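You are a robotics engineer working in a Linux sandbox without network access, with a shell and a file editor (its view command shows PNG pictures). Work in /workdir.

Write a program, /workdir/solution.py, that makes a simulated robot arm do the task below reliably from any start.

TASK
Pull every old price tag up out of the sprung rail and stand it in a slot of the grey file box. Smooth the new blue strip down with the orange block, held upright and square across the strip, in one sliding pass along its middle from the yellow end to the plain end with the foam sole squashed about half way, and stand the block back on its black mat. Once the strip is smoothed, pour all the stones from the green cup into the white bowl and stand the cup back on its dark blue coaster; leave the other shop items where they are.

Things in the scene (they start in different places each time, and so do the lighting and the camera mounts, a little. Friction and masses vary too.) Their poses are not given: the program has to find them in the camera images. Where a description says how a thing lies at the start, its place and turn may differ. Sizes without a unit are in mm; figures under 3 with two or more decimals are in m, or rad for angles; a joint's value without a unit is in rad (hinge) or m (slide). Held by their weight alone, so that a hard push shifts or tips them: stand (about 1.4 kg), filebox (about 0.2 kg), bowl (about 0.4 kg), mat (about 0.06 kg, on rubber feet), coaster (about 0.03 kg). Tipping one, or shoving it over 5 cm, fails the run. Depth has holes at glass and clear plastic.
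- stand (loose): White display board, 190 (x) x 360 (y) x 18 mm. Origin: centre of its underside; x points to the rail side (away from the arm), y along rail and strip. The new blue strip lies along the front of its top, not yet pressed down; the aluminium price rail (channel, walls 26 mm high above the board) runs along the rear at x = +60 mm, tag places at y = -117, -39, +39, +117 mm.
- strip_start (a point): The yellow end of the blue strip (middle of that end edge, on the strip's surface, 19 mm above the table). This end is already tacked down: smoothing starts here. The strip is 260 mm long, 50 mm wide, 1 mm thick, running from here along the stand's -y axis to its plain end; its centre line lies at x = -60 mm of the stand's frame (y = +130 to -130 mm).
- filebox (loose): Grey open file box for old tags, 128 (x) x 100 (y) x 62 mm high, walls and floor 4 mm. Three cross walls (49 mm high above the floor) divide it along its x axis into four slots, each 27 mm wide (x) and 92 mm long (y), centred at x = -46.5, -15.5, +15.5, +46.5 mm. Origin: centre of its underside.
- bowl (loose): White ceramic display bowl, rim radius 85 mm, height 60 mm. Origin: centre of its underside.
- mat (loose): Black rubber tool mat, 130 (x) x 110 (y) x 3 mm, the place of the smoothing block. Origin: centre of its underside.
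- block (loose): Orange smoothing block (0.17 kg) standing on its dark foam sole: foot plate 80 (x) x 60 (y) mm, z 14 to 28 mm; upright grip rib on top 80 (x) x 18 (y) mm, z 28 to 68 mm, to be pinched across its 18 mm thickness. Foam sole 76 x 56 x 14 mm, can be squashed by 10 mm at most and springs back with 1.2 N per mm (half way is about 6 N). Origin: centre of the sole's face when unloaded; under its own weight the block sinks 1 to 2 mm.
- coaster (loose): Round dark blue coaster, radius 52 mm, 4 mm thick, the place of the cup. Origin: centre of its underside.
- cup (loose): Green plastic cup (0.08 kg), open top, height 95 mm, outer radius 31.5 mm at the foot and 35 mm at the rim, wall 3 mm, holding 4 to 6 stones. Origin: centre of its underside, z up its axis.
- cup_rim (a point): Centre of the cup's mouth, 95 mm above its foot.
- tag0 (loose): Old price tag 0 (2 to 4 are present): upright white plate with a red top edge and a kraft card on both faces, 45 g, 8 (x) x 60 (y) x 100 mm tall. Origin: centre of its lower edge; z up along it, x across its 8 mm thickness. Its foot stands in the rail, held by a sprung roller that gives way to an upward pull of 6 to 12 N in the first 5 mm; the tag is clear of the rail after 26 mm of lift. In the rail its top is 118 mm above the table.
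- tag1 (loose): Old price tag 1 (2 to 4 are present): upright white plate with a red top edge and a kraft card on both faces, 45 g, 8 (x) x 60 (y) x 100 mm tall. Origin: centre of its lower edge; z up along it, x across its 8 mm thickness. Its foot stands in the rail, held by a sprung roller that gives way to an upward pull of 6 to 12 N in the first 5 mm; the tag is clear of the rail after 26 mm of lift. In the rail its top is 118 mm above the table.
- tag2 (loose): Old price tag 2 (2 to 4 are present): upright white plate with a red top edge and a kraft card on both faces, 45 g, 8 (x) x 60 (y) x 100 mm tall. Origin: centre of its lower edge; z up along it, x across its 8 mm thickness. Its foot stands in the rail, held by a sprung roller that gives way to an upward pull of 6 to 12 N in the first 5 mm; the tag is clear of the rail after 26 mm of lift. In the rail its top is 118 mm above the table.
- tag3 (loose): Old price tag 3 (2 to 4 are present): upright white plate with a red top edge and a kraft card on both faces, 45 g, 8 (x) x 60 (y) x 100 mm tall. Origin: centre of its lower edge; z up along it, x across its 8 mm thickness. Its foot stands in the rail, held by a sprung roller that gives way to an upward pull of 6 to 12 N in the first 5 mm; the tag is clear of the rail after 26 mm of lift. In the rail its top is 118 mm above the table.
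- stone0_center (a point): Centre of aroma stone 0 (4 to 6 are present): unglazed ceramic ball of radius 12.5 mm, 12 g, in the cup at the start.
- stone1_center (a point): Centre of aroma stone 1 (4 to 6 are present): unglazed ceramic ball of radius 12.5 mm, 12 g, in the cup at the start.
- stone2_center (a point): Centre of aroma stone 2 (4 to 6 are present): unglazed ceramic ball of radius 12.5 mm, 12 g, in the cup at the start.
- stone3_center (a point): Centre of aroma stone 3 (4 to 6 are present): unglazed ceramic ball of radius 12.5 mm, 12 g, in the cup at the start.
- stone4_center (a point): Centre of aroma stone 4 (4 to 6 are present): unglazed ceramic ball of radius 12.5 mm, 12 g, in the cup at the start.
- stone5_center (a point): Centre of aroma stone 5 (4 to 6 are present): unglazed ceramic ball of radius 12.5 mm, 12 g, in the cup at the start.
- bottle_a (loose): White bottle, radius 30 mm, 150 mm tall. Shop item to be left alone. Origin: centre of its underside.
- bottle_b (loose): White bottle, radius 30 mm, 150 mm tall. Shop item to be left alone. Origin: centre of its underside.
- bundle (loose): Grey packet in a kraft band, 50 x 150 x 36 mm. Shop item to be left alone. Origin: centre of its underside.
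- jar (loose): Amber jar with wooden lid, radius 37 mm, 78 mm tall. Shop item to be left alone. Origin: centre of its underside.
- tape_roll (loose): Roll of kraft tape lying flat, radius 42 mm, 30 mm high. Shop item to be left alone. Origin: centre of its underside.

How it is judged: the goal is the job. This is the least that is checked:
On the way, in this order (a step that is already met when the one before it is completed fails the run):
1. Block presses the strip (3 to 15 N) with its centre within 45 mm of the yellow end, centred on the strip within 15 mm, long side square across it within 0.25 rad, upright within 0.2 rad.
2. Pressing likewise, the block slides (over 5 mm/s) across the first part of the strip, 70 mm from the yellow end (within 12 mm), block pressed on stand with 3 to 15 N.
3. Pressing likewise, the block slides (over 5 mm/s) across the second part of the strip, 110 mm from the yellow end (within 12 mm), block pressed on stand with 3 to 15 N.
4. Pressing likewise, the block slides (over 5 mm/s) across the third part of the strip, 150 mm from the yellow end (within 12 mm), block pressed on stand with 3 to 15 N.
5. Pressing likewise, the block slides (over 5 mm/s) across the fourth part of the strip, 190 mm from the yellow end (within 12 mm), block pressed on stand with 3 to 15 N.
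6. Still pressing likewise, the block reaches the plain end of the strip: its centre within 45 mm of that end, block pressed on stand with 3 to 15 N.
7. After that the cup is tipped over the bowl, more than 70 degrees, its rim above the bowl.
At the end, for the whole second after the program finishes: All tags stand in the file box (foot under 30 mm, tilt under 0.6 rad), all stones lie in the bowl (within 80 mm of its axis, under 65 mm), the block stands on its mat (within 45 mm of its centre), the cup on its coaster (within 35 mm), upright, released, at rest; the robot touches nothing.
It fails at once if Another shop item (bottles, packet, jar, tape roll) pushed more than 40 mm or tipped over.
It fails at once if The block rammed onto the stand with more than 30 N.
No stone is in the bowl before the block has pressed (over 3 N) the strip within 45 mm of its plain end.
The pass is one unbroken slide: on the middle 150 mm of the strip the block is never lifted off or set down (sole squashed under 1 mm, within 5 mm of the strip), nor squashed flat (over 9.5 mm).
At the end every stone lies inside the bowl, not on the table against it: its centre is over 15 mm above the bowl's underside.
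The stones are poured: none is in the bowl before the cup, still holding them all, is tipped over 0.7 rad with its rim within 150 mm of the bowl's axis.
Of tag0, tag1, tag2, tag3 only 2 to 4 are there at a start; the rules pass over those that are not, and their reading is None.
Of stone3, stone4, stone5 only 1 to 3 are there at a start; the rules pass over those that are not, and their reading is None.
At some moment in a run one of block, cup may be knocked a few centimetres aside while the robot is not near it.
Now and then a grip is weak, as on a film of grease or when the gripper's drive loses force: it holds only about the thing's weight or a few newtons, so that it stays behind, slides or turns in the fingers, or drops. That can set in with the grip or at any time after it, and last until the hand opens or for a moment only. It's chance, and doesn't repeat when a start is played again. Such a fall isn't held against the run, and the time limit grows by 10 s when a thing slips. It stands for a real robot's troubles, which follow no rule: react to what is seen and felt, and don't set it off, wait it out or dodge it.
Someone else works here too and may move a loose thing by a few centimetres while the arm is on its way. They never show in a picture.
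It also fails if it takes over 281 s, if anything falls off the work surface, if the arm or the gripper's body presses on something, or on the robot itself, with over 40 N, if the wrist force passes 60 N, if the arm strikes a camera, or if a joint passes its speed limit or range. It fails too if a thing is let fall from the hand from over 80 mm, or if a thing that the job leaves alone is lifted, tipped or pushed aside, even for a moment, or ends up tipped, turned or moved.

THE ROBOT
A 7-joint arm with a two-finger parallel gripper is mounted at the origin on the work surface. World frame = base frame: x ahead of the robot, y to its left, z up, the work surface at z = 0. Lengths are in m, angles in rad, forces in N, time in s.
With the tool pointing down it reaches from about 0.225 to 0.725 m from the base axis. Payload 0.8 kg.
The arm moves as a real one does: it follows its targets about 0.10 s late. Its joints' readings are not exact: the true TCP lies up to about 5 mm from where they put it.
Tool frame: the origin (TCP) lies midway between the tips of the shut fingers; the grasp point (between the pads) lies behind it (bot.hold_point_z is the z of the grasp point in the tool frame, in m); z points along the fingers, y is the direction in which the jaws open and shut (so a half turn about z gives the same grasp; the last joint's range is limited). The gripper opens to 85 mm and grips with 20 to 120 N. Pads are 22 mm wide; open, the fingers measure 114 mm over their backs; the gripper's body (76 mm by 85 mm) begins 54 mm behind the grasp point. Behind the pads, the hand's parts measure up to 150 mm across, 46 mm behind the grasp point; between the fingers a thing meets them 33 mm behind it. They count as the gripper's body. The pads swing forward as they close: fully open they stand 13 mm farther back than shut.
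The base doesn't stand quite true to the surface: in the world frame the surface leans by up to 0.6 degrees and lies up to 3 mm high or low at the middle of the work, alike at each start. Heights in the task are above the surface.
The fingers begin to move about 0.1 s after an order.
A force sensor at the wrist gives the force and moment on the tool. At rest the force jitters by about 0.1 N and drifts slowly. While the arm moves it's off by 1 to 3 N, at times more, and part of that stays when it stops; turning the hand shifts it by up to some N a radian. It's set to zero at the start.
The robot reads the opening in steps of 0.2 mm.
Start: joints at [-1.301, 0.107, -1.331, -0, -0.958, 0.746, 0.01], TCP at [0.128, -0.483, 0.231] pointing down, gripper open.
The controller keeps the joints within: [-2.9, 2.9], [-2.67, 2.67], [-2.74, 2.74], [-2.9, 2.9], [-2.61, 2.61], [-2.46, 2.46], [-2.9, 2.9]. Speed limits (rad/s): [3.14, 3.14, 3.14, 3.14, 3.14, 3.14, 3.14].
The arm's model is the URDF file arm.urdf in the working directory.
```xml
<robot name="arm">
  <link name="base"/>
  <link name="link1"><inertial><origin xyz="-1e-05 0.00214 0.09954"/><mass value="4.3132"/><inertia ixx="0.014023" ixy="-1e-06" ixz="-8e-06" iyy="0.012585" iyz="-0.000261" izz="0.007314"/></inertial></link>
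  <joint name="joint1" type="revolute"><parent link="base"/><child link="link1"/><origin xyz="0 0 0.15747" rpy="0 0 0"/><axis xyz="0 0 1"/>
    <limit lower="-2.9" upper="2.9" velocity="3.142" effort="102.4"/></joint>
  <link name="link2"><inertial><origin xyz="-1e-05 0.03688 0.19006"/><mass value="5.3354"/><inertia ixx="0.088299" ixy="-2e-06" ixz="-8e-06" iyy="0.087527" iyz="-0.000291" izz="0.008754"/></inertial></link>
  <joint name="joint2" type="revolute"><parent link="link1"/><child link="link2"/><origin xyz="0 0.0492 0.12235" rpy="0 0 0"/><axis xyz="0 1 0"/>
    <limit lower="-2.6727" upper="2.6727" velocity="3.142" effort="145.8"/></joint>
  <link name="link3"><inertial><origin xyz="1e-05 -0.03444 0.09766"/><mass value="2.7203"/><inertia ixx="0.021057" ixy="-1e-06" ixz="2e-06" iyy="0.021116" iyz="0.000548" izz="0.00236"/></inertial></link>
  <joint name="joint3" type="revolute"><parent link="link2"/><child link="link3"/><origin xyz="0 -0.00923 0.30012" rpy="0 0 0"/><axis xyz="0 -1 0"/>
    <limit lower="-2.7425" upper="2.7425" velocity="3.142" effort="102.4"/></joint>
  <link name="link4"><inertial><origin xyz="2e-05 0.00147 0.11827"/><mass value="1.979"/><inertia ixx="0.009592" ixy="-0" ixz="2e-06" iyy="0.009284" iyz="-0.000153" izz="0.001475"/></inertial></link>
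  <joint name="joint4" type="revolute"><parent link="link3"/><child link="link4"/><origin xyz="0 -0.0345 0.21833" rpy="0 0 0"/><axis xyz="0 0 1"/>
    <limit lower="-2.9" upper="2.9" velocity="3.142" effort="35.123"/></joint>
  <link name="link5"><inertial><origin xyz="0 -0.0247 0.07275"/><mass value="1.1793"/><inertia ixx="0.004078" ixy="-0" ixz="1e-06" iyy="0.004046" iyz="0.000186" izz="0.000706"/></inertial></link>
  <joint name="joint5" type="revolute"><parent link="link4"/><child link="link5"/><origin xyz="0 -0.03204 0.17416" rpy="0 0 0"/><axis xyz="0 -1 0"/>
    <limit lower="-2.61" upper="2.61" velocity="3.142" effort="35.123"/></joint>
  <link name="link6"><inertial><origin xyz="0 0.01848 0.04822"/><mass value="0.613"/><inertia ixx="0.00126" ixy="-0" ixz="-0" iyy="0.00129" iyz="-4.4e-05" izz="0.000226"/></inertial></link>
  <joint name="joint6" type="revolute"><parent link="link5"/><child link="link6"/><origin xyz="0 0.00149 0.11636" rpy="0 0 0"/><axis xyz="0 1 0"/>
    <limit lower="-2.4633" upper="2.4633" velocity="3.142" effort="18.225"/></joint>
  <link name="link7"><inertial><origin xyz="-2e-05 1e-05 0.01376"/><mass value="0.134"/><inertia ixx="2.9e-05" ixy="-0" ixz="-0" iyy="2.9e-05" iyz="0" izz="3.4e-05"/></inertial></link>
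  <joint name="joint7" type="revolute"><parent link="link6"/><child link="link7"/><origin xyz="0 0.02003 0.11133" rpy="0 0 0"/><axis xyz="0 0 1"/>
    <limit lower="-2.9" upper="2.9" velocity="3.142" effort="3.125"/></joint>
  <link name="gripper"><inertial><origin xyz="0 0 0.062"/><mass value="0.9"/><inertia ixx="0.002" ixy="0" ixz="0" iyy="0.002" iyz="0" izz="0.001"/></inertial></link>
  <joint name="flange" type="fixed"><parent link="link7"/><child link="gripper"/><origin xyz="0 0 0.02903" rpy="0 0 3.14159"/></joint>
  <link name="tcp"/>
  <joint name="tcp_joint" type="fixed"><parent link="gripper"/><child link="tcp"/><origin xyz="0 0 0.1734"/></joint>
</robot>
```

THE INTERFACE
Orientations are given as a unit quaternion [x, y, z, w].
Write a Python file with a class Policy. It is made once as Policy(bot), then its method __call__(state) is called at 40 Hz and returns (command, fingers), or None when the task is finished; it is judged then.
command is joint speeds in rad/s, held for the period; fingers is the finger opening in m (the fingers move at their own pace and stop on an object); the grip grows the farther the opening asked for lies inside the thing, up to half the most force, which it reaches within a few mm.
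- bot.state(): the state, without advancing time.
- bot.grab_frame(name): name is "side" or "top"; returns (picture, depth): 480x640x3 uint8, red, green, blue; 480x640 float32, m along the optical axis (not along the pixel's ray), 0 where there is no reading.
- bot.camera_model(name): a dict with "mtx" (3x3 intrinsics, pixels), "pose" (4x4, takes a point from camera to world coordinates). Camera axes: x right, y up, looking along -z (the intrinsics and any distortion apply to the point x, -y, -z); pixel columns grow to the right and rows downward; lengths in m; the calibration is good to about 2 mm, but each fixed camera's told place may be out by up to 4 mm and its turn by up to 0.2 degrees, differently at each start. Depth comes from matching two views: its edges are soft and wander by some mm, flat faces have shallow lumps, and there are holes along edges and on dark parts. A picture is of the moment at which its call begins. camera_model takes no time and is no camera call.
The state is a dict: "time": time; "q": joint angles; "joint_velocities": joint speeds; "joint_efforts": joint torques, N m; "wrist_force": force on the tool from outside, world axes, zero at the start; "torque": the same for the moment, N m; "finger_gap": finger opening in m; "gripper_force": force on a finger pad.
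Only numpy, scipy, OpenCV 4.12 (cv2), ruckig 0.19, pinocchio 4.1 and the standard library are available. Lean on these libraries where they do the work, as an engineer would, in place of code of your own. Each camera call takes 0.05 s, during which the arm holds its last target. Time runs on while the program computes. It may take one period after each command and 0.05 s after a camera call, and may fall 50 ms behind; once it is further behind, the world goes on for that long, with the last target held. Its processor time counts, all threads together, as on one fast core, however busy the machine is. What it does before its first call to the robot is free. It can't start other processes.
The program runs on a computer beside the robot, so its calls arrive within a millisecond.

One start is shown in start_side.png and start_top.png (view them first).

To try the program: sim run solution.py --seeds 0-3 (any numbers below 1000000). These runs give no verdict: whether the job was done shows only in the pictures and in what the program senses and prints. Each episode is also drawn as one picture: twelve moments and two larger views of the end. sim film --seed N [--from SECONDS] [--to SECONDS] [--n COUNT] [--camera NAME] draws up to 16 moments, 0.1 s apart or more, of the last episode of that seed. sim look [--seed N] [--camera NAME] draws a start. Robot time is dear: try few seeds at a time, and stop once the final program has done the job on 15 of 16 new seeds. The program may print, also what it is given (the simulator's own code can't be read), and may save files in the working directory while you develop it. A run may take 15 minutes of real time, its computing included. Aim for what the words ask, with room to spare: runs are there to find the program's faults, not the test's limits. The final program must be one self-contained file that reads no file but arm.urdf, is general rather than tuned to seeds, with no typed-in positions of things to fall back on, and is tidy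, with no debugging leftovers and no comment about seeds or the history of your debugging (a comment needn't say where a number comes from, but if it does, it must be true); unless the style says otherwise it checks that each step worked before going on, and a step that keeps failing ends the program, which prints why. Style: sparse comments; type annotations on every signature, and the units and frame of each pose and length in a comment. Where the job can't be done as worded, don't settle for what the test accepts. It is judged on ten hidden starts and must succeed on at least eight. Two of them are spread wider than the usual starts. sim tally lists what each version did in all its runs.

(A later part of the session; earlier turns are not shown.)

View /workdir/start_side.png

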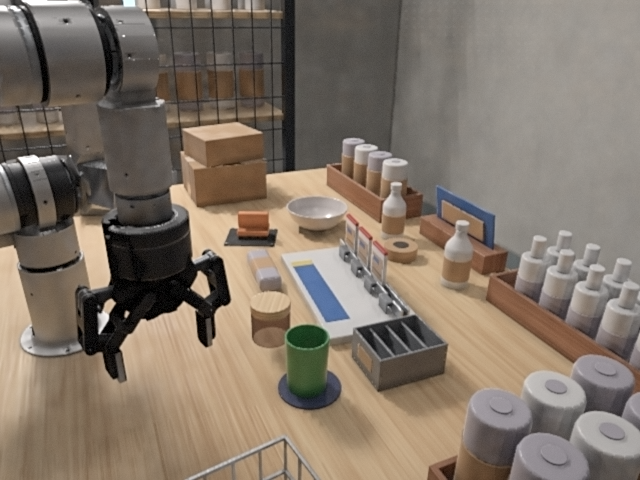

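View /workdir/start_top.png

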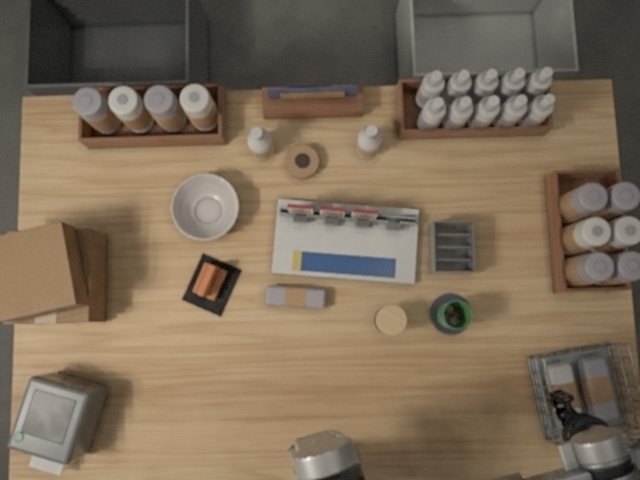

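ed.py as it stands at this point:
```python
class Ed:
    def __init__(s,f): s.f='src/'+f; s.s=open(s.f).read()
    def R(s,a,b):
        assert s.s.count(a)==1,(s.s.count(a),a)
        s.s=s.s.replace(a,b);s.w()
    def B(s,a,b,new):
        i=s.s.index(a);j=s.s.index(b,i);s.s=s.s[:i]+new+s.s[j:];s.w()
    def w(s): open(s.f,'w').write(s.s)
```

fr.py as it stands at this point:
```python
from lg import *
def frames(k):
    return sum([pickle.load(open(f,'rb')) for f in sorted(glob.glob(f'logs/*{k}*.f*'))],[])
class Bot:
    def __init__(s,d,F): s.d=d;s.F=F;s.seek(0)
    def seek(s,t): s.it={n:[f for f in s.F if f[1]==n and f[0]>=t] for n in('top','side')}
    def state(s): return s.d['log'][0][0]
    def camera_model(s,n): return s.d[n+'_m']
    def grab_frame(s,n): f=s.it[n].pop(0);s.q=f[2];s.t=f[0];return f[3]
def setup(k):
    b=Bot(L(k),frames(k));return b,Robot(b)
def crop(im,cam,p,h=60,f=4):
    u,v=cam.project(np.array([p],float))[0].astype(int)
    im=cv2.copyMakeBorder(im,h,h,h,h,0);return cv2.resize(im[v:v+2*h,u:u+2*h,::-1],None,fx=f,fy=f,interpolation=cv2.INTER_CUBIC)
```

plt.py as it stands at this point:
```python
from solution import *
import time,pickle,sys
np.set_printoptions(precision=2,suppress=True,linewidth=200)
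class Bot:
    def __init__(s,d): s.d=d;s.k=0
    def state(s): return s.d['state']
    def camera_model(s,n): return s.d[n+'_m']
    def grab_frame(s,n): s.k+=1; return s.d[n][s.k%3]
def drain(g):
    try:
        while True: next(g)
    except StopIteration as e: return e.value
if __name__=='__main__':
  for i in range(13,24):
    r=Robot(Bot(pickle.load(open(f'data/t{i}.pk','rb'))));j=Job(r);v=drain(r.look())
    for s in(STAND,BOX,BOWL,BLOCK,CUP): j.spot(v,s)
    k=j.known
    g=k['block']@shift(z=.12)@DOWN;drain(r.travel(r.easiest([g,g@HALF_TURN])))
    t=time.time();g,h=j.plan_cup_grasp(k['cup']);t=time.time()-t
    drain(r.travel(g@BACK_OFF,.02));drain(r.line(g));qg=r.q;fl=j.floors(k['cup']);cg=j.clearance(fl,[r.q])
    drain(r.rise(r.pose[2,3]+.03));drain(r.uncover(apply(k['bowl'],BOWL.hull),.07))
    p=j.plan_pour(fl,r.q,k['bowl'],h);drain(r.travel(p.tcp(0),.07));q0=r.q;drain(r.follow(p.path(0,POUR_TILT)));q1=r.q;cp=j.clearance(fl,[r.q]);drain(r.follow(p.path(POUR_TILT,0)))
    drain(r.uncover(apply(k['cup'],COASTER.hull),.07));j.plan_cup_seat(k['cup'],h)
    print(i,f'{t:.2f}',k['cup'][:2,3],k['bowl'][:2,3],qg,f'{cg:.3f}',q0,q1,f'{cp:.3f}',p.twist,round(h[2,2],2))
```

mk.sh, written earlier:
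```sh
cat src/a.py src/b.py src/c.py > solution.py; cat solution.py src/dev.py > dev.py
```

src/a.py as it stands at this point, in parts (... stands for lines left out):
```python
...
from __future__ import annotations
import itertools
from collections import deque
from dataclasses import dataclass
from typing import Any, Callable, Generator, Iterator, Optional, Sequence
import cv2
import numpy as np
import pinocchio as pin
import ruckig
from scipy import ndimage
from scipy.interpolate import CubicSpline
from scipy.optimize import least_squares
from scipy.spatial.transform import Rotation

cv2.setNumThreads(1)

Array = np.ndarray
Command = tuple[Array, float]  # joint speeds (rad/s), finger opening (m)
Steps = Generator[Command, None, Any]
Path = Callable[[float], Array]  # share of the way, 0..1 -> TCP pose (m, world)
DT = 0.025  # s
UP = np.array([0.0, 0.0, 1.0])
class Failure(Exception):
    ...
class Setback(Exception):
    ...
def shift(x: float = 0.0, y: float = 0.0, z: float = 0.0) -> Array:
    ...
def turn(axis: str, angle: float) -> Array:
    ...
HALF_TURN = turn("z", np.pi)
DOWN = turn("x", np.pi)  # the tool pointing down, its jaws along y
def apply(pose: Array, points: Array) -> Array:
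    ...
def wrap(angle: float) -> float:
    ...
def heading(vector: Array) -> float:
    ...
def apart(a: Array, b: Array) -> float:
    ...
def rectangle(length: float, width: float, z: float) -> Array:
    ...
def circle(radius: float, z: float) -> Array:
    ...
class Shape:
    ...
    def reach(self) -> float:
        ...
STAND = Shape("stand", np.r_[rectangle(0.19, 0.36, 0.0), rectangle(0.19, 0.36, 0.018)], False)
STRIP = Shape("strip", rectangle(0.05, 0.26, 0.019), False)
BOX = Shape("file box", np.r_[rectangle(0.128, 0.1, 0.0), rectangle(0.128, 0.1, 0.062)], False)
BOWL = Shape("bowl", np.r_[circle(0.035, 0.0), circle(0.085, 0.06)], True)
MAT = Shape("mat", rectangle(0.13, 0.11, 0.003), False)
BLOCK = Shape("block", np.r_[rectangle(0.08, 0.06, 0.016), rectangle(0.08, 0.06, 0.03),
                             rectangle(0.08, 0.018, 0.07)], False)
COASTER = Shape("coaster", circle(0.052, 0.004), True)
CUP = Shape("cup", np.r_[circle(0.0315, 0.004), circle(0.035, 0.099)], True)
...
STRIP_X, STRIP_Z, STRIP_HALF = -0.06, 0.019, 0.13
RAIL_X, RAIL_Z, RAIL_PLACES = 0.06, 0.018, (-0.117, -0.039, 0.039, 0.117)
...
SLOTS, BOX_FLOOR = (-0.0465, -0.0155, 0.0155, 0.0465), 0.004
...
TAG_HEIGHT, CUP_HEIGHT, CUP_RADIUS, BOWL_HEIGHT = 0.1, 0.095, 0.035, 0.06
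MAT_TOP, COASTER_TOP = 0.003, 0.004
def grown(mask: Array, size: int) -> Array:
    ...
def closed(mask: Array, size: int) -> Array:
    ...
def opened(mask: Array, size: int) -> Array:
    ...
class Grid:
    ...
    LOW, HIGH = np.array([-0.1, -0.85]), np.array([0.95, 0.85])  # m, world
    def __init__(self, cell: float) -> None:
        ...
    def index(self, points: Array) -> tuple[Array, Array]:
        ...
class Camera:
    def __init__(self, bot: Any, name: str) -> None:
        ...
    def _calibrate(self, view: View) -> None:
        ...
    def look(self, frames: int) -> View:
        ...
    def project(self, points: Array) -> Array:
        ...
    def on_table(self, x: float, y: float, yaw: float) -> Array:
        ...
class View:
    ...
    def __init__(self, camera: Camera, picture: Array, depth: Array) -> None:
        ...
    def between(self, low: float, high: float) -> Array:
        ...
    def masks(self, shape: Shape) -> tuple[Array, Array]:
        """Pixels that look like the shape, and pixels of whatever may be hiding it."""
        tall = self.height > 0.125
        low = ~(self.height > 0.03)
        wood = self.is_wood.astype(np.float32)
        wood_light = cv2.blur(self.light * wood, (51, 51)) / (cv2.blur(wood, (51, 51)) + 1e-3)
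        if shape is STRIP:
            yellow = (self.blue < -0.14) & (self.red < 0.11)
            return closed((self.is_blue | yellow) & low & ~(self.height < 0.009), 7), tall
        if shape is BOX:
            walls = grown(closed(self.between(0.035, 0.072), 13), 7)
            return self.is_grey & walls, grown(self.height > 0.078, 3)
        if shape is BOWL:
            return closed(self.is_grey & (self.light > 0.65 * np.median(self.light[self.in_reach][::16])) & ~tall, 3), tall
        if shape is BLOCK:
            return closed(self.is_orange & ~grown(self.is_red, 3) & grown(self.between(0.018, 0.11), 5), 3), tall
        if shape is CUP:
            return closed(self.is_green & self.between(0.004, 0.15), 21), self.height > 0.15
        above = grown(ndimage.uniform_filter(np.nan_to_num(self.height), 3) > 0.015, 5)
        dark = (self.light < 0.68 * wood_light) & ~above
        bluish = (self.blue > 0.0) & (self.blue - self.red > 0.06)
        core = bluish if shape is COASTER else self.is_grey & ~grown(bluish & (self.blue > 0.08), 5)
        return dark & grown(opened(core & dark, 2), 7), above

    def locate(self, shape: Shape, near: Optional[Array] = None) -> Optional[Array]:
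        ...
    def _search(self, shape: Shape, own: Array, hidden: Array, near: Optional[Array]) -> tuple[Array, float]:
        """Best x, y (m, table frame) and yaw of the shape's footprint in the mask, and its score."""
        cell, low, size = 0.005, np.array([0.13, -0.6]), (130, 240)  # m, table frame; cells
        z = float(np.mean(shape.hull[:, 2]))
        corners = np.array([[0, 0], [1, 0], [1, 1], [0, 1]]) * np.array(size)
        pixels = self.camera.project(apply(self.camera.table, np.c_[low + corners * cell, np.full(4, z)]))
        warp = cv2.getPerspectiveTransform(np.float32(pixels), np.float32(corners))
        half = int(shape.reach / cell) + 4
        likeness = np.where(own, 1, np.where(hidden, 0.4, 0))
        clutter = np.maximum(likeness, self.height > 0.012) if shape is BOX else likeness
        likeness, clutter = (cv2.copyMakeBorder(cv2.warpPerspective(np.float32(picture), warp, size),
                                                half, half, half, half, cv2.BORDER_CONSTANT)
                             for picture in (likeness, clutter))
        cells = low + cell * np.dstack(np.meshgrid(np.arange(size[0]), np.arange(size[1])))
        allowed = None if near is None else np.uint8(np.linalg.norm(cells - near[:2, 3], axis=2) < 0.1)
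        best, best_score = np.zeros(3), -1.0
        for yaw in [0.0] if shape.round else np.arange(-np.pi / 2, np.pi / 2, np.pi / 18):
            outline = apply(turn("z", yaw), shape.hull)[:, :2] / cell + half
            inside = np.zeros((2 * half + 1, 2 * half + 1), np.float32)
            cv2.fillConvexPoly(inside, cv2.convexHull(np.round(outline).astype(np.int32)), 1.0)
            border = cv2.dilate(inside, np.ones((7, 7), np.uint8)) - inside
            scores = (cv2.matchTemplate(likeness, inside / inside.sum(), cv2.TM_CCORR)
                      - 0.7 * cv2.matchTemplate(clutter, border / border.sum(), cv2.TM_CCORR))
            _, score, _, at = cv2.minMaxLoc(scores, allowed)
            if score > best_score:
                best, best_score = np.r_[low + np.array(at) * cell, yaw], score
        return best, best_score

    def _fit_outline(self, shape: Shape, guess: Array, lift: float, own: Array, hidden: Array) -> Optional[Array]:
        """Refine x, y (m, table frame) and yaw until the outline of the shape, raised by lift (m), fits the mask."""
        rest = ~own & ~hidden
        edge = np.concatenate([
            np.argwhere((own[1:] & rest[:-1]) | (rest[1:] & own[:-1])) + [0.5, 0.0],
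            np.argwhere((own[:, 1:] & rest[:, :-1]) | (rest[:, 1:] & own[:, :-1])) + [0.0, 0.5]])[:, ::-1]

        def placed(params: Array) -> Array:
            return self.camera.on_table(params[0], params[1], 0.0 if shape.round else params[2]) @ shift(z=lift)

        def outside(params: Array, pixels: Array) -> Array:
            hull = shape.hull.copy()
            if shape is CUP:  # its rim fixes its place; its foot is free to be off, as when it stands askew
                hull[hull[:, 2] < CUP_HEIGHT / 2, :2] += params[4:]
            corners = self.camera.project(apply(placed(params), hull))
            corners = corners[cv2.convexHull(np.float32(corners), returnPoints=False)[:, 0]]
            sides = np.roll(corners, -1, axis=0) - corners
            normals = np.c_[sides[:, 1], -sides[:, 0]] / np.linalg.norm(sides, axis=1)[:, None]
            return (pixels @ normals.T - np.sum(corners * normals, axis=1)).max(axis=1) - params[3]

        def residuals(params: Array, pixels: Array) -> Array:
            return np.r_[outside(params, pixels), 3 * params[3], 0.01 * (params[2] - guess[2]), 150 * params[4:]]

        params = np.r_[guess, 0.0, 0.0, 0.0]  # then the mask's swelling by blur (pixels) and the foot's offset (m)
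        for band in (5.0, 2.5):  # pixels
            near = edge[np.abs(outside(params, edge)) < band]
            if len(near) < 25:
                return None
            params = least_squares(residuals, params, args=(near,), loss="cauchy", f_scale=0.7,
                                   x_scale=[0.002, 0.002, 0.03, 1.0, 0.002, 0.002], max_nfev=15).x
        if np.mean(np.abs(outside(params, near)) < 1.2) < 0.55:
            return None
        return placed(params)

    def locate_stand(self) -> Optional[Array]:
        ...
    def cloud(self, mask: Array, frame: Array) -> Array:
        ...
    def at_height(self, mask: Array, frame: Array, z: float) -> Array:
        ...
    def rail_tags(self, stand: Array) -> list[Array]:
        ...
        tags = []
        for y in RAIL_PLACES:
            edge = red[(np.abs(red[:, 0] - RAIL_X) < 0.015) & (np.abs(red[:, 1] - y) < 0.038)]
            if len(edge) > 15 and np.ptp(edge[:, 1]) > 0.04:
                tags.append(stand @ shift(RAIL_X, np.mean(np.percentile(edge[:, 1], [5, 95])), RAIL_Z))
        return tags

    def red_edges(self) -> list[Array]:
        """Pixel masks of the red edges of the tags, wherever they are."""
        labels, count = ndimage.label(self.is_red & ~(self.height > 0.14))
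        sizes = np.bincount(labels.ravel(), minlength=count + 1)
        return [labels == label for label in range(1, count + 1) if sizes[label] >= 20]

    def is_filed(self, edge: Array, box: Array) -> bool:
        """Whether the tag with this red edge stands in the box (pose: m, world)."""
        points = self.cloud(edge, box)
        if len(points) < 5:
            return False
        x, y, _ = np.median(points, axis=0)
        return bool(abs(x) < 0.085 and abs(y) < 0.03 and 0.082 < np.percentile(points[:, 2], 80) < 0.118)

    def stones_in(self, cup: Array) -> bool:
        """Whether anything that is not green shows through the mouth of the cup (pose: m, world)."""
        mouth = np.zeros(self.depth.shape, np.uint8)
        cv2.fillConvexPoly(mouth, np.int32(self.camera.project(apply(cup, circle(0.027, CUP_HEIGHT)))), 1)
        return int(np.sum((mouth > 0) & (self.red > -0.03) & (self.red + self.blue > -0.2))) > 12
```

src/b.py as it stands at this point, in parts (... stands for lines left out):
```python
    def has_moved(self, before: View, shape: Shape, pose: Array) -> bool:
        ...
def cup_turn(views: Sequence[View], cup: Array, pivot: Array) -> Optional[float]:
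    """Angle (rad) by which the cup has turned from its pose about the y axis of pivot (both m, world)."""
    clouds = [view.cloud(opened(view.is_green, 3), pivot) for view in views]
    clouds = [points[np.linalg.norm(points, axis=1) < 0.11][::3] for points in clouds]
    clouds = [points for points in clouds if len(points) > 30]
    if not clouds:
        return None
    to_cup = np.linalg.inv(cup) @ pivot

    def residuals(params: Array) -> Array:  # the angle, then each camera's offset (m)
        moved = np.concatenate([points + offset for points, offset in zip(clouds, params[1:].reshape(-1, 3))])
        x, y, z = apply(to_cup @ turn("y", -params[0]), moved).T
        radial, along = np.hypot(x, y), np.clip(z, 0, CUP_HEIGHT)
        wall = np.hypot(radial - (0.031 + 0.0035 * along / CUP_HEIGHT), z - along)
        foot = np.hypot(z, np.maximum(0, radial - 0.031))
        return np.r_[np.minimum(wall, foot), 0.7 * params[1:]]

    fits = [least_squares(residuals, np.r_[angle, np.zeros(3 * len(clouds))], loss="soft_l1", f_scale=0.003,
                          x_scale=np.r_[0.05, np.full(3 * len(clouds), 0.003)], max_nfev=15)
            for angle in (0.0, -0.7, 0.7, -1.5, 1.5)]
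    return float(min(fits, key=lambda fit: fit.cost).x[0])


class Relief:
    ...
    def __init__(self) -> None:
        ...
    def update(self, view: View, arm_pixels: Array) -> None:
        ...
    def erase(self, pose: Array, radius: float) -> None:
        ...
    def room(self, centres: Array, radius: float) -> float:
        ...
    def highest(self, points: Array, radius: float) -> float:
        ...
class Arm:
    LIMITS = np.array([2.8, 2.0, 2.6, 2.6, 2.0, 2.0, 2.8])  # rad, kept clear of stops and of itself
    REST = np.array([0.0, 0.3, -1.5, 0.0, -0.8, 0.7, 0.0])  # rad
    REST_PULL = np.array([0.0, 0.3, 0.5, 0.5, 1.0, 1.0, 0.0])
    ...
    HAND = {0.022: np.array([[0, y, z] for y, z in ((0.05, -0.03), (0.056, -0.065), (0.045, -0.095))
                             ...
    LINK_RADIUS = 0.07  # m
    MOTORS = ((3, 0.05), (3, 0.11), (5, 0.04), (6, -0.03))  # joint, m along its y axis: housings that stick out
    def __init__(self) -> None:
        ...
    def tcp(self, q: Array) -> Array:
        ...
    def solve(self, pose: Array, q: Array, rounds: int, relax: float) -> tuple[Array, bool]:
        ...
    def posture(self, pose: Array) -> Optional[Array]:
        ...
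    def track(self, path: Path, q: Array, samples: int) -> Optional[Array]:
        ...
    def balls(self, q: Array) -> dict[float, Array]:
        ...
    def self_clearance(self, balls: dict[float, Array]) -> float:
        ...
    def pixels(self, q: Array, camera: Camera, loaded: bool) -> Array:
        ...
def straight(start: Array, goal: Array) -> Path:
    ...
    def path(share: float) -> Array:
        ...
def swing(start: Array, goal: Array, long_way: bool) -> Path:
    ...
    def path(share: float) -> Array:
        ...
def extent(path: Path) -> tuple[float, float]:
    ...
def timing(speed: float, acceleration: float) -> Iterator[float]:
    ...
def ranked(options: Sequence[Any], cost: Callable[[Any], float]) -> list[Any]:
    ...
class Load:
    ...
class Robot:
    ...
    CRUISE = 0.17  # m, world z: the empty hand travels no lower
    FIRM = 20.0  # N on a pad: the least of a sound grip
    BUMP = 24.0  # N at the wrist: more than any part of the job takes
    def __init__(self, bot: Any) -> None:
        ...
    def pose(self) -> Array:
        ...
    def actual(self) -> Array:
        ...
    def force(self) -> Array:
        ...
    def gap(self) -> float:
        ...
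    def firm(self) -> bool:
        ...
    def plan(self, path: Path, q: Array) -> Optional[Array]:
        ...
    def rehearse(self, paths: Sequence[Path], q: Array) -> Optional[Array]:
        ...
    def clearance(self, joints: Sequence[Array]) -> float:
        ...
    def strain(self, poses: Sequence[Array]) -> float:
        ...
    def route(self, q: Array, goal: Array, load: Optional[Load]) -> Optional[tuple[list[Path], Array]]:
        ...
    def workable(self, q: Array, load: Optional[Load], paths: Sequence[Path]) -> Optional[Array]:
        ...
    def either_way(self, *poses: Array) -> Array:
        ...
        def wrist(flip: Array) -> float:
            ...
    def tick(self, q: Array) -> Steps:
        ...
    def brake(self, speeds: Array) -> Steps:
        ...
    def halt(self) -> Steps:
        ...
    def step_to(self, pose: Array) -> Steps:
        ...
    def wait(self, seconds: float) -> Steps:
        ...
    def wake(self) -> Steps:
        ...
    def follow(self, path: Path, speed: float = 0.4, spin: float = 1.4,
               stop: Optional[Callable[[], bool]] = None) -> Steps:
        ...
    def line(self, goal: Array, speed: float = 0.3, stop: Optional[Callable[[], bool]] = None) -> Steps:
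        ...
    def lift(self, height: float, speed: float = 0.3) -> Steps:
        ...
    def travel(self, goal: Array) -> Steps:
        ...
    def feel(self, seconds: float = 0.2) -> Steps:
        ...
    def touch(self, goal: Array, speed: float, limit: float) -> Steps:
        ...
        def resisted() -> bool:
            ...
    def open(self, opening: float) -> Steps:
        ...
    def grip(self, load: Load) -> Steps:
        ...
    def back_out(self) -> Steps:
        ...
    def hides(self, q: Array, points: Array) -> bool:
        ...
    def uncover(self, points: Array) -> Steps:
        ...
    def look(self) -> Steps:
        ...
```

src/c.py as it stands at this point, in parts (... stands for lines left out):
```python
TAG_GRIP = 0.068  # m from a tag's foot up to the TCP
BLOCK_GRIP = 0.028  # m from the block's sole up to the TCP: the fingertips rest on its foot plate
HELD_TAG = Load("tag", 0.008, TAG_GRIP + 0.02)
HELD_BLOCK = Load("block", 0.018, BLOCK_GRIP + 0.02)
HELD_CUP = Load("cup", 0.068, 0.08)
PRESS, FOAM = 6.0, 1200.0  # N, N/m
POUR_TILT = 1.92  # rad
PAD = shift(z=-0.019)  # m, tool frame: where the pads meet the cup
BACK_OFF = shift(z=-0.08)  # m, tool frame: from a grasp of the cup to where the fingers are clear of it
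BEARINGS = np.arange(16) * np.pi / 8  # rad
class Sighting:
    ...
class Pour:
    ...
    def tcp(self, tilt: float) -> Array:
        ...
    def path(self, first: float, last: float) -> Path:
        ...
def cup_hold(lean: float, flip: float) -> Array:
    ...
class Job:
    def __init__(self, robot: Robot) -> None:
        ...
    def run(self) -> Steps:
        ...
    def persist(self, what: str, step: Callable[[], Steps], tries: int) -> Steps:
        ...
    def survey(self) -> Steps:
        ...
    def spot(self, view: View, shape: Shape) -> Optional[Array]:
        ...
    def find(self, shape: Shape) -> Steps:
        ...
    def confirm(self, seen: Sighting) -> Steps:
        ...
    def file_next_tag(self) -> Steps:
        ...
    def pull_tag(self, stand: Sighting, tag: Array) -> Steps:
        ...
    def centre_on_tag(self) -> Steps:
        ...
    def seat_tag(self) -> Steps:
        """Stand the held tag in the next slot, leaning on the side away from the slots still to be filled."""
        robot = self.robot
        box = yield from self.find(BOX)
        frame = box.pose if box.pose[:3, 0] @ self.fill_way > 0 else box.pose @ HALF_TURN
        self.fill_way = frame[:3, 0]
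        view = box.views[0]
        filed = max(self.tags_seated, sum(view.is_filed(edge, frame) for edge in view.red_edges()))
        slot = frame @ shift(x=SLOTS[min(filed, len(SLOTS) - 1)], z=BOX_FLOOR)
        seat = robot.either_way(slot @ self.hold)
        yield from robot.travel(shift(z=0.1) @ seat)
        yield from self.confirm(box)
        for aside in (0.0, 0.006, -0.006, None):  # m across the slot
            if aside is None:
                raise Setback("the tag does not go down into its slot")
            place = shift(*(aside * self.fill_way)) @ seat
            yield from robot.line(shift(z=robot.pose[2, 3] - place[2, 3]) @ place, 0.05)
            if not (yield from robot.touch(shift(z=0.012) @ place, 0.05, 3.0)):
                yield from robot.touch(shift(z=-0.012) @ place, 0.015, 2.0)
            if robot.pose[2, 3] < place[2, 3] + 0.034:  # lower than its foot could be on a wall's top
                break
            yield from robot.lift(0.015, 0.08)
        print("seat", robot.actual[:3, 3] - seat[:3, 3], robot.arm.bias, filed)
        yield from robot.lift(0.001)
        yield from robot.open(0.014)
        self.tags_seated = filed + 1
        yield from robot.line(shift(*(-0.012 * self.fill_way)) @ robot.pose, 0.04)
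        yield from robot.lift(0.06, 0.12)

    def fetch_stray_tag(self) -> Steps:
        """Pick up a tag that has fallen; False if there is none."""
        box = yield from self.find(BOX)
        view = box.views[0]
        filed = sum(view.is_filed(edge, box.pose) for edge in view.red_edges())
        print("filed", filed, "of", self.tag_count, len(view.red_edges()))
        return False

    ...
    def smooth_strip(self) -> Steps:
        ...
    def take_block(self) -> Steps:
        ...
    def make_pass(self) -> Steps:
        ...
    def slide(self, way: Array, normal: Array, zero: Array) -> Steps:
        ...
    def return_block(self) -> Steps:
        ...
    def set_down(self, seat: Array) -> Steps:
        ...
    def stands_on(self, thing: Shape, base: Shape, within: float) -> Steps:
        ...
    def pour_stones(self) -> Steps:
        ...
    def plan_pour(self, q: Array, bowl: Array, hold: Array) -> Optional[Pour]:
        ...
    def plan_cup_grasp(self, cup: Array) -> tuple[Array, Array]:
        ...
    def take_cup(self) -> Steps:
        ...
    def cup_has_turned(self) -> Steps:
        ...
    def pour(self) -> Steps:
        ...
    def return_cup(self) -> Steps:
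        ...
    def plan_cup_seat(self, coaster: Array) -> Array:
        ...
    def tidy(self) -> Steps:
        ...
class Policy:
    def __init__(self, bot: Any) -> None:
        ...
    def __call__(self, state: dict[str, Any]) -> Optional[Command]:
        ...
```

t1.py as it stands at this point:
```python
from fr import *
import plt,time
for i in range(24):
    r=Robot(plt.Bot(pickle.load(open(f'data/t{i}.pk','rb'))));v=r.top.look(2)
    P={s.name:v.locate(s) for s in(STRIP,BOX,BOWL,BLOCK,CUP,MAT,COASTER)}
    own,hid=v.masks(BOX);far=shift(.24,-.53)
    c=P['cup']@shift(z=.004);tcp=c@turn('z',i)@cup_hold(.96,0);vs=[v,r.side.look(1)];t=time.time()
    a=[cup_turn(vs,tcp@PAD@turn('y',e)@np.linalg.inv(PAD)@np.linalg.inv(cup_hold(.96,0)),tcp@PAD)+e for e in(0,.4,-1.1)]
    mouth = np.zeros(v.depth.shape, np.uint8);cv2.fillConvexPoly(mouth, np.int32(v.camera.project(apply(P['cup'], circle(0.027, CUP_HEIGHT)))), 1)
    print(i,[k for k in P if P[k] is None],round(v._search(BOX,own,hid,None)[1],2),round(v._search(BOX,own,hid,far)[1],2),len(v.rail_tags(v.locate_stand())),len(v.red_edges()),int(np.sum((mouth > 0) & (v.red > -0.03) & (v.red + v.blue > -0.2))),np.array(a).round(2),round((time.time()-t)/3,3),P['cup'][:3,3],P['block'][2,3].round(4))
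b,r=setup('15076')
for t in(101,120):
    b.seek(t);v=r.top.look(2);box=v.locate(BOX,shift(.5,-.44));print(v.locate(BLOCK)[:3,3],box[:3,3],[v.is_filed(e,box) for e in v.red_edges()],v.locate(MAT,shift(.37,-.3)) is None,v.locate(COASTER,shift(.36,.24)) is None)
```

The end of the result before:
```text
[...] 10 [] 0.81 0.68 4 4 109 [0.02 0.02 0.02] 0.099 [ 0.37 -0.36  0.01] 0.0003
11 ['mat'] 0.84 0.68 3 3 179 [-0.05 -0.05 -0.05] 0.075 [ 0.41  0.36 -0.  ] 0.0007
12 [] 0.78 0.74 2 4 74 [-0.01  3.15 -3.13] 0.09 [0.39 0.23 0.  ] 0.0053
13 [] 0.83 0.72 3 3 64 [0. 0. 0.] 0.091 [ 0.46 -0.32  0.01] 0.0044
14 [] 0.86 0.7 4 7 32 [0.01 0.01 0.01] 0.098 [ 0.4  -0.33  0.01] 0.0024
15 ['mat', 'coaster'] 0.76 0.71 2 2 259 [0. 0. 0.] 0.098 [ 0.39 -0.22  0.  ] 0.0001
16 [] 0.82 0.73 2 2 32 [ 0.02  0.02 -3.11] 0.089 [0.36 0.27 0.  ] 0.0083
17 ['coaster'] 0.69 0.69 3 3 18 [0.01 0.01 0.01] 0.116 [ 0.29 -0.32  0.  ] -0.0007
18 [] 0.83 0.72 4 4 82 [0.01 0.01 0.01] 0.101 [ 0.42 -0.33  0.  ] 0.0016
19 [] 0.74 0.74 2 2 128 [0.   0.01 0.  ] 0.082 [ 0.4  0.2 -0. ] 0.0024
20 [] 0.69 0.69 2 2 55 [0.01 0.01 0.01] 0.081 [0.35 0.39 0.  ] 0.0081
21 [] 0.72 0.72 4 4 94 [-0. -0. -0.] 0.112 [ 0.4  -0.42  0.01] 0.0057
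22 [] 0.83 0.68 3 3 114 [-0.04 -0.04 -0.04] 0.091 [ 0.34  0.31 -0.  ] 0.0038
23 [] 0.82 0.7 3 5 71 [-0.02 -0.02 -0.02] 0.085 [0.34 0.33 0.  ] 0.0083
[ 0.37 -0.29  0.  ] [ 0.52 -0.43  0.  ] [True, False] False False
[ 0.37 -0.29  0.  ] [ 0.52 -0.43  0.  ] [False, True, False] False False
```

```bash
cd /workdir; python3 - <<'E'
from ed import Ed
a=Ed('a.py');b=Ed('b.py');c=Ed('c.py')
a.B("        cell, low, size =","        best, best_score = np.zeros",'''        cell, low, size = 0.005, np.array([0.13, -0.6]), np.array([130, 240])  # m, m in the table frame, cells
        half = int(shape.reach / cell) + 4
        corners = np.array([[0, 0], [1, 0], [1, 1], [0, 1]]) * size
        level = np.c_[low + corners * cell, np.full(4, np.mean(shape.hull[:, 2]))]
        warp = cv2.getPerspectiveTransform(np.float32(self.camera.project(apply(self.camera.table, level))),
                                           np.float32(corners + half))
        likeness = np.where(own, 1, np.where(hidden, 0.4, 0))
        clutter = np.maximum(likeness, self.height > 0.012) if shape is BOX else likeness
        likeness, clutter = (cv2.warpPerspective(np.float32(picture), warp, (size + 2 * half).tolist())
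                             for picture in (likeness, clutter))
        cells = low + cell * np.dstack(np.meshgrid(np.arange(size[0]), np.arange(size[1])))
        allowed = None if near is None else np.uint8(np.linalg.norm(cells - near[:2, 3], axis=2) < 0.1)
''')
a.R("return self.is_grey & walls, grown","return closed(self.is_grey & walls, 9) & walls, grown")
a.B("    def red_edges","    def stones_in",'''    def filed_tags(self, box: Array) -> int:
        """How many tags stand in the box (pose: m, world), from the stripes that their red edges make."""
        tops = self.is_red & grown(self.between(0.08, 0.12), 3)
        x, y, _ = self.at_height(tops, box, BOX_FLOOR + TAG_HEIGHT - 0.004).T
        redness, _ = np.histogram(x, np.arange(-0.1, 0.1, 0.001), weights=(self.red[tops] - 0.17) * (np.abs(y) < 0.05))
        return len(find_peaks(ndimage.gaussian_filter1d(redness, 2.5), prominence=0.35)[0])

''')
a.R("from scipy.spatial","from scipy.signal import find_peaks\nfrom scipy.spatial")
b.R("0.7 * params[1:]]","2 * params[1:]]")
b.R("min(fits, key=lambda fit: fit.cost).x[0]","min(fits, key=lambda fit: fit.cost * (1 + abs(fit.x[0]) / 4)).x[0]")
c.B("        view = box.views[0]\n        filed = max","        slot =","        filed = max(self.tags_seated, box.views[0].filed_tags(frame))\n")
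c.B("        view = box.views[0]\n        filed = sum","        return False","""        print("filed", box.views[0].filed_tags(box.pose), "of", self.tag_count)\n""")
E
sh mk.sh; sed -i 's/len(v.red_edges()),/v.filed_tags(P["file box"]),/; s/\[v.is_filed(e,box) for e in v.red_edges()\]/v.filed_tags(box)/' t1.py; cat >> t1.py <<'E'
for k in('15075','15076','15077'):
    b,r=setup(k);box=r.top.look(2).locate(BOX);ts=[f[0] for f in b.F if f[1]=='top'];o=[]
    for t,t2 in zip(ts,ts[1:]):
        if t2-t<.06 and t>1:
            b.seek(t);v=r.top.look(2)
            if not r.hides(b.q,apply(box,BOX.hull)):
                p=v.locate(BOX,box);o.append((round(t),v.filed_tags(box),None if p is None else ((p-box)[:2,3]*1000).round().tolist()))
    print(o)
E
python3 t1.py
```

```text
0 [] 0.84 0.49 3 0 122 [0.02 0.03 0.02] 0.082 [ 0.44  0.41 -0.  ] 0.0025
1 [] 0.8 0.5 3 0 29 [-0. -0. -0.] 0.111 [ 0.31 -0.35  0.  ] 0.0017
2 [] 0.79 0.47 4 0 19 [0.02 0.02 0.02] 0.094 [0.36 0.25 0.  ] 0.0016
3 [] 0.82 0.47 4 0 60 [-0.01 -0.01 -0.01] 0.079 [0.44 0.32 0.  ] 0.0083
4 [] 0.8 0.51 4 0 57 [-0.02 -0.02 -0.02] 0.075 [ 0.42  0.34 -0.01] -0.0014
5 [] 0.83 0.5 4 0 174 [0.01 0.01 0.01] 0.102 [ 0.35 -0.38  0.01] 0.0031
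6 [] 0.83 0.5 2 0 53 [-0.   -0.01 -0.01] 0.086 [ 0.36  0.37 -0.01] -0.0023
7 [] 0.78 0.5 4 0 31 [0.03 0.04 0.03] 0.08 [ 0.34  0.37 -0.  ] 0.0016
8 ['coaster'] 0.83 0.56 2 0 53 [-0.02 -0.02 -0.02] 0.085 [0.38 0.25 0.  ] 0.0047
9 [] 0.69 0.48 3 0 20 [0. 0. 0.] 0.08 [ 0.36  0.37 -0.  ] 0.001
10 [] 0.81 0.51 4 0 109 [0.02 0.02 0.02] 0.105 [ 0.37 -0.36  0.01] 0.0003
11 ['mat'] 0.84 0.49 3 0 179 [-0.04 -0.05 -0.05] 0.069 [ 0.41  0.36 -0.  ] 0.0007
12 [] 0.78 0.51 2 0 74 [-0.01 -0.01 -0.01] 0.079 [0.39 0.23 0.  ] 0.0053
13 [] 0.83 0.5 3 0 64 [0. 0. 0.] 0.102 [ 0.46 -0.32  0.01] 0.0044
14 [] 0.86 0.5 4 0 32 [0.01 0.01 0.01] 0.108 [ 0.4  -0.33  0.01] 0.0024
15 ['mat', 'coaster'] 0.79 0.51 2 0 259 [0. 0. 0.] 0.09 [ 0.39 -0.22  0.  ] 0.0001
16 [] 0.82 0.57 2 0 32 [0.01 0.01 0.01] 0.084 [0.36 0.27 0.  ] 0.0083
17 ['coaster'] 0.76 0.48 3 0 18 [0.01 0.01 0.01] 0.097 [ 0.29 -0.32  0.  ] -0.0007
18 [] 0.83 0.51 4 0 82 [0.01 0.01 0.01] 0.088 [ 0.42 -0.33  0.  ] 0.0016
19 [] 0.76 0.54 2 0 128 [0.03 0.03 0.03] 0.086 [ 0.4  0.2 -0. ] 0.0024
20 [] 0.76 0.54 2 0 55 [0.01 0.02 0.01] 0.09 [0.35 0.39 0.  ] 0.0081
21 [] 0.81 0.5 4 0 94 [-0. -0. -0.] 0.119 [ 0.4  -0.42  0.01] 0.0057
22 [] 0.83 0.52 3 0 114 [-0.02 -0.02 -0.04] 0.092 [ 0.34  0.31 -0.  ] 0.0038
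23 [] 0.82 0.51 3 0 71 [-0.01 -0.01 -0.01] 0.092 [0.34 0.33 0.  ] 0.0083
[ 0.37 -0.29  0.  ] [ 0.52 -0.43  0.  ] 3 False False
[ 0.37 -0.29  0.  ] [ 0.52 -0.43  0.  ] 3 False False
[(2, 0, [0.0, 0.0]), (2, 0, [-0.0, 0.0]), (11, 0, [-4.0, 0.0]), (28, 1, [-9.0, 3.0]), (35, 1, [-8.0, 3.0]), (51, 2, [-8.0, 3.0]), (69, 3, [-8.0, 3.0])]
[(2, 0, [0.0, 0.0]), (2, 0, [0.0, 0.0]), (11, 0, [-1.0, 0.0]), (27, 1, [-2.0, 1.0]), (44, 2, [-2.0, 1.0]), (61, 3, [-2.0, 2.0]), (68, 3, [-1.0, 1.0]), (68, 3, [-1.0, 1.0]), (90, 3, [-1.0, 1.0]), (94, 3, [-1.0, 1.0]), (101, 3, [-2.0, 1.0]), (101, 3, [-2.0, 1.0]), (108, 3, [-2.0, 2.0]), (118, 3, [-2.0, 2.0]), (121, 3, [-2.0, 2.0])]
[(2, 0, [0.0, 0.0]), (2, 0, [-0.0, 0.0]), (13, 0, [0.0, 0.0]), (29, 1, [1.0, 0.0]), (45, 2, [1.0, 0.0]), (62, 3, [2.0, -0.0]), (79, 4, [1.0, -1.0]), (96, 4, [2.0, -1.0]), (103, 4, [2.0, -1.0]), (103, 4, [2.0, -1.0])]
```

```bash
cd /workdir; python3 - <<'E'
from fr import *
b,r=setup('15075');box=r.top.look(2).locate(BOX);o=[];o2=[]
for t in(1,10,27,50):
    b.seek(t);v=r.top.look(2)
    while r.hides(b.q,apply(box,BOX.hull)): v=r.top.look(2)
    p=v.locate(BOX,box);im=[f for f in b.F if f[0]==b.t][0][3][0]
    u=r.top.project(box[None,:3,3])[0].astype(int)-48
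    c=crop(im,r.top,box[:3,3],48,5);h=cv2.convexHull(np.int32(((r.top.project(apply(p,BOX.hull))-u)*5+2)*16));cv2.polylines(c,[h],True,(0,255,255),1,cv2.LINE_AA,4);o.append(c)
    own,hid=v.masks(BOX);o2.append(crop(np.uint8(np.dstack([own*255,hid*255,v.is_grey*255])),r.top,box[:3,3],48,5))
cv2.imwrite('m.png',np.vstack([np.hstack(o),np.hstack(o2)]))
E
```

View /workdir/m.png

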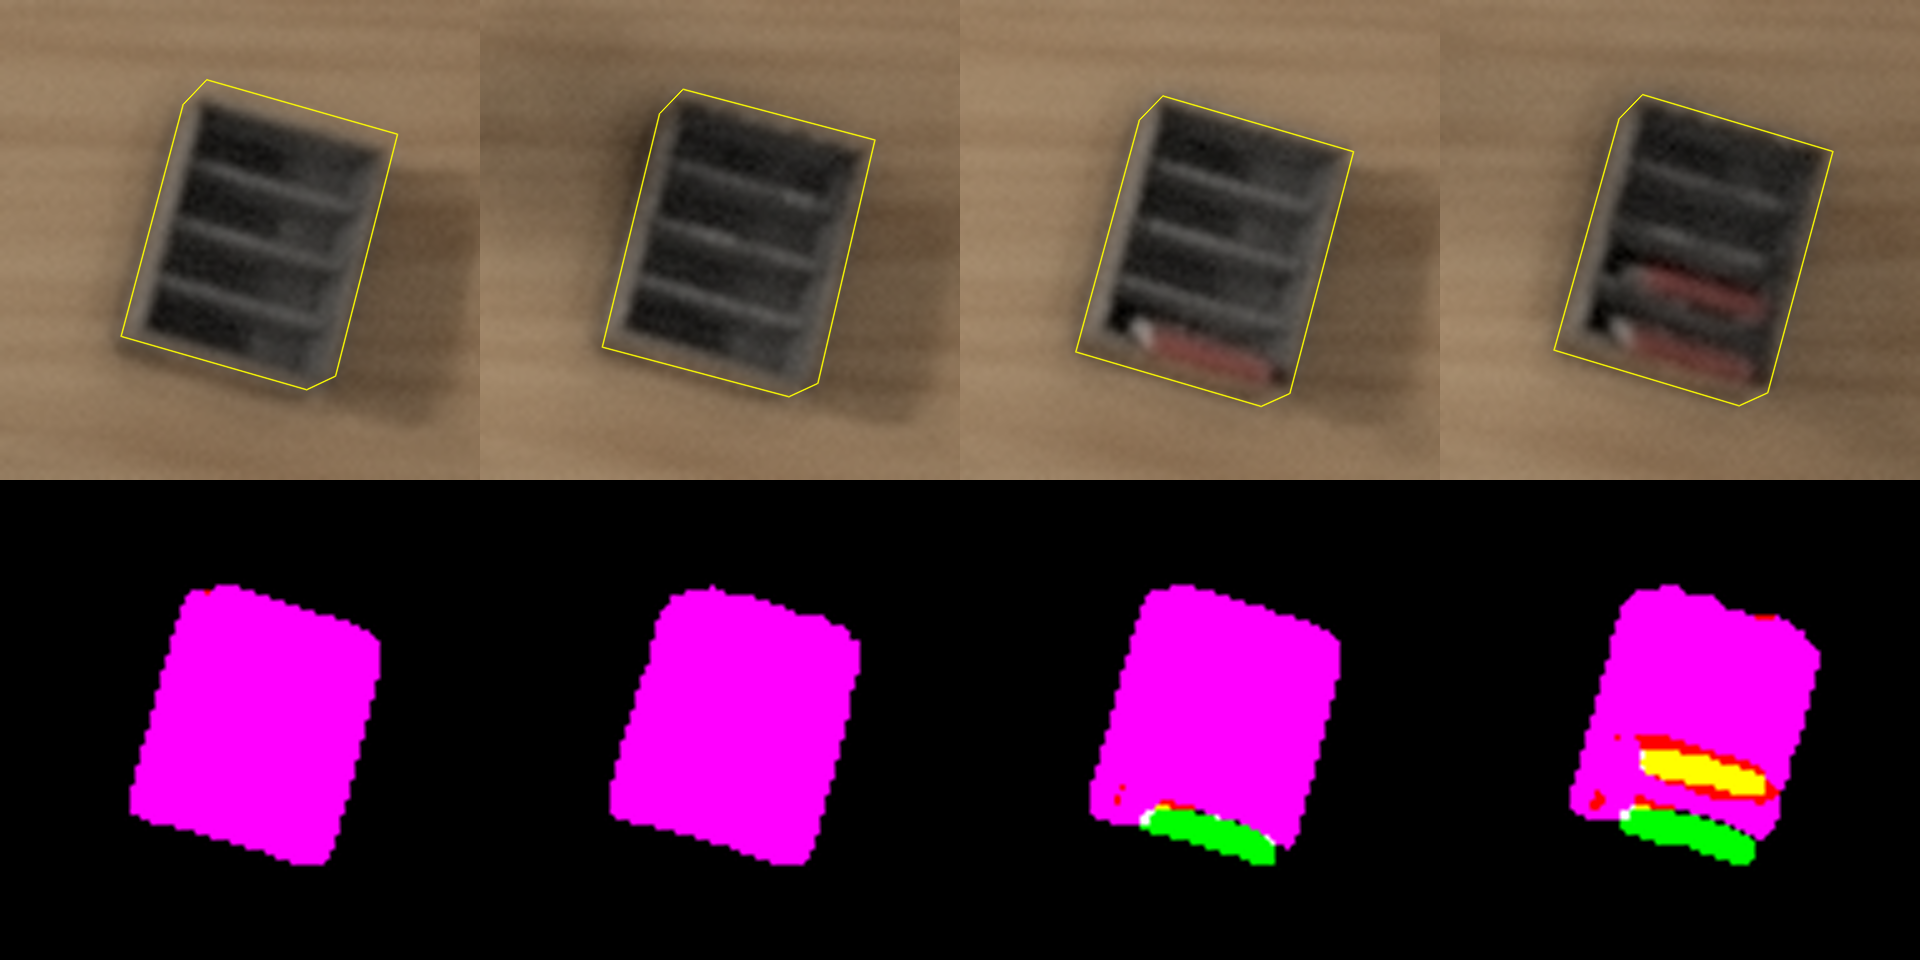

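```bash
cd /workdir; python3 - <<'E'
from ed import Ed
a=Ed('a.py')
a.R("3 * params[3], 0.01","(1.5 if shape is CUP else 0.3) * params[3], 0.01")
a.R("for band in (5.0, 2.5):  # pixels","for band, noise in ((6.0, 2.0), (2.5, 0.7)):  # pixels")
a.R("f_scale=0.7,","f_scale=noise,")
E
sh mk.sh; cat > t2.py <<'E'
from fr import *
import plt
from scipy.optimize import minimize
def ridge(v,p):
    ys=np.linspace(-.044,.044,20);xs=np.linspace(-.058,.058,26)
    pts=np.array([[x,y,z] for x,z in((-.062,.062),(-.031,.053),(0,.053),(.031,.053),(.062,.062)) for y in ys]+[[x,y,.062] for x in xs for y in(-.048,.048)])
    H=cv2.GaussianBlur(np.clip(np.nan_to_num(v.height,nan=.03),0,.065),(0,0),1);hid=grown(v.height>.075,7)
    u=v.camera.project(apply(p,pts)).round().astype(int);pts=pts[~hid[u[:,1],u[:,0]]]
    def f(x):
        u=v.camera.project(apply(p@shift(x[0]/1e3,x[1]/1e3)@turn('z',x[2]/60),pts));return -ndimage.map_coordinates(H,u.T[::-1],order=1).mean()*1e3
    return minimize(f,[0,0,0],method='Nelder-Mead',options=dict(initial_simplex=np.r_[np.zeros((1,3)),3*np.eye(3)],xatol=.1,fatol=.01)).x.round(1).tolist()
for i in range(24):
    r=Robot(plt.Bot(pickle.load(open(f'data/t{i}.pk','rb'))));v=r.top.look(2)
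    P={s.name:v.locate(s) for s in(STRIP,BOX,BOWL,BLOCK,CUP,MAT,COASTER)}
    Q=v.cloud(v.between(.075,.11),P['cup']);Q=Q[np.hypot(Q[:,0],Q[:,1])<.05]
    cf=least_squares(lambda p:np.hypot(Q[:,0]-p[0],Q[:,1]-p[1])-.033,[0,0],loss='cauchy',f_scale=.002).x*1e3
    Q=v.cloud(v.between(.055,.08),P['block']);Q=Q[np.hypot(Q[:,0],Q[:,1])<.055]
    print(i,[k for k in P if P[k] is None],ridge(v,P['file box']),cf.round(1),(Q.mean(0)[:2]*1e3).round(1),round(np.polyfit(Q[:,0],Q[:,1],1)[0],2))
for k in('15075','15076','15077'):
    b,r=setup(k);box=r.top.look(2).locate(BOX);ts=[f[0] for f in b.F if f[1]=='top'];o=[]
    for t,t2 in zip(ts,ts[1:]):
        if t2-t<.06 and t>1:
            b.seek(t);v=r.top.look(2)
            if not r.hides(b.q,apply(box,BOX.hull)):
                p=v.locate(BOX,box);o.append((v.filed_tags(box),None if p is None else ((p-box)[:2,3]*1000).round().tolist(),ridge(v,p)[0]))
    print(o)
E
python3 t2.py
```

```text
0 [] [-4.8, 4.0, 0.7] [ 1.  -0.5] [-1.2  3.3] -0.01
1 [] [-5.2, 4.8, 0.7] [ 1.2 -0.7] [ 0.7 -1.5] -0.06
2 [] [-4.7, 7.1, 0.8] [1.1 2.2] [-1.6  1.2] -0.0
3 [] [-4.1, -7.0, -0.1] [1.5 1.4] [-1.1  0.8] 0.04
4 [] [-3.4, -8.2, -1.1] [-3.2  2.8] [-1.5  2.4] 0.03
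5 [] [-4.5, 5.2, -0.3] [-1.3 -3.2] [-0.6 -0.9] -0.02
6 [] [-3.3, -5.5, -0.3] [1.  0.4] [-0.1  1.3] 0.02
7 [] [-6.0, -9.2, -1.1] [0.2 2.1] [0.4 1.8] 0.04
8 [] [-2.7, -6.7, 0.3] [ 1.1 -0.7] [0.5 1.7] 0.04
9 [] [-0.6, 7.0, 0.0] [-0.2  1.4] [-0.2  2.2] -0.04
10 [] [-4.7, -5.4, 1.0] [-1.  -6.7] [-0.9 -0.7] 0.02
11 ['mat'] [-4.9, 4.1, -0.4] [0.9 3.5] [0.5 1.3] 0.01
12 [] [-5.9, 6.2, -0.1] [ 1.3 -0.9] [2.1 0. ] -0.03
13 [] [-2.1, -8.2, -0.6] [ 1.  -1.3] [ 0.5 -1.9] -0.02
14 [] [-5.3, -4.4, 0.7] [ 1.2 -3.8] [ 0.9 -0.5] -0.02
15 ['mat', 'coaster'] [-4.9, -7.7, -0.4] [-0.3 -1.6] [ 0.2 -2.2] -0.0
16 [] [-6.5, -3.6, -0.1] [ 0.8 -1.1] [2.3 1.2] 0.01
17 ['coaster'] [-5.0, -7.4, 0.1] [1.1 0.2] [0.1 1.2] 0.01
18 [] [-1.9, 6.6, 2.3] [ 0.9 -2.1] [ 0.5 -0.6] 0.02
19 [] [-1.1, -8.0, 0.1] [2.1 0.5] [3.7 0.5] -0.06
20 [] [-6.3, 3.8, 1.9] [-1.9  3.1] [0.6 0.2] -0.04
21 [] [-5.7, -8.8, -0.7] [ 2.5 -2.3] [ 0.4 -2.2] 0.0
22 [] [-0.7, -7.6, 0.1] [0.6 1.4] [1.5 1.6] -0.01
23 [] [-6.3, -7.0, -1.0] [2.2 3. ] [-1.6  0.6] 0.0
[(0, [0.0, 0.0], -5.4), (0, [-0.0, 0.0], -5.6), (0, [-0.0, -1.0], -5.9), (1, [-4.0, 1.0], -1.4), (1, [-4.0, 1.0], -1.9), (2, [-4.0, 2.0], -1.9), (3, [-4.0, 2.0], -1.6)]
[(0, [0.0, 0.0], -4.7), (0, [0.0, 0.0], -4.2), (0, [-1.0, 0.0], -3.4), (1, [-2.0, 1.0], -4.1), (2, [-2.0, 1.0], -4.4), (3, [-2.0, 2.0], -5.2), (3, [-1.0, 1.0], -6.1), (3, [-1.0, 1.0], -5.3), (3, [-1.0, 1.0], -5.8), (3, [-1.0, 1.0], -5.0), (3, [-2.0, 1.0], -5.5), (3, [-2.0, 1.0], -5.4), (3, [-2.0, 2.0], -5.0), (3, [-2.0, 2.0], -5.8), (3, [-2.0, 2.0], -4.7)]
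[(0, [0.0, 0.0], -4.2), (0, [-0.0, 0.0], -4.7), (0, [0.0, 0.0], -3.8), (1, [1.0, 0.0], -5.6), (2, [1.0, 0.0], -6.6), (3, [2.0, -0.0], -7.5), (4, [2.0, -1.0], -7.1), (4, [2.0, -1.0], -7.3), (4, [2.0, -1.0], -7.9), (4, [2.0, -1.0], -7.2)]
```

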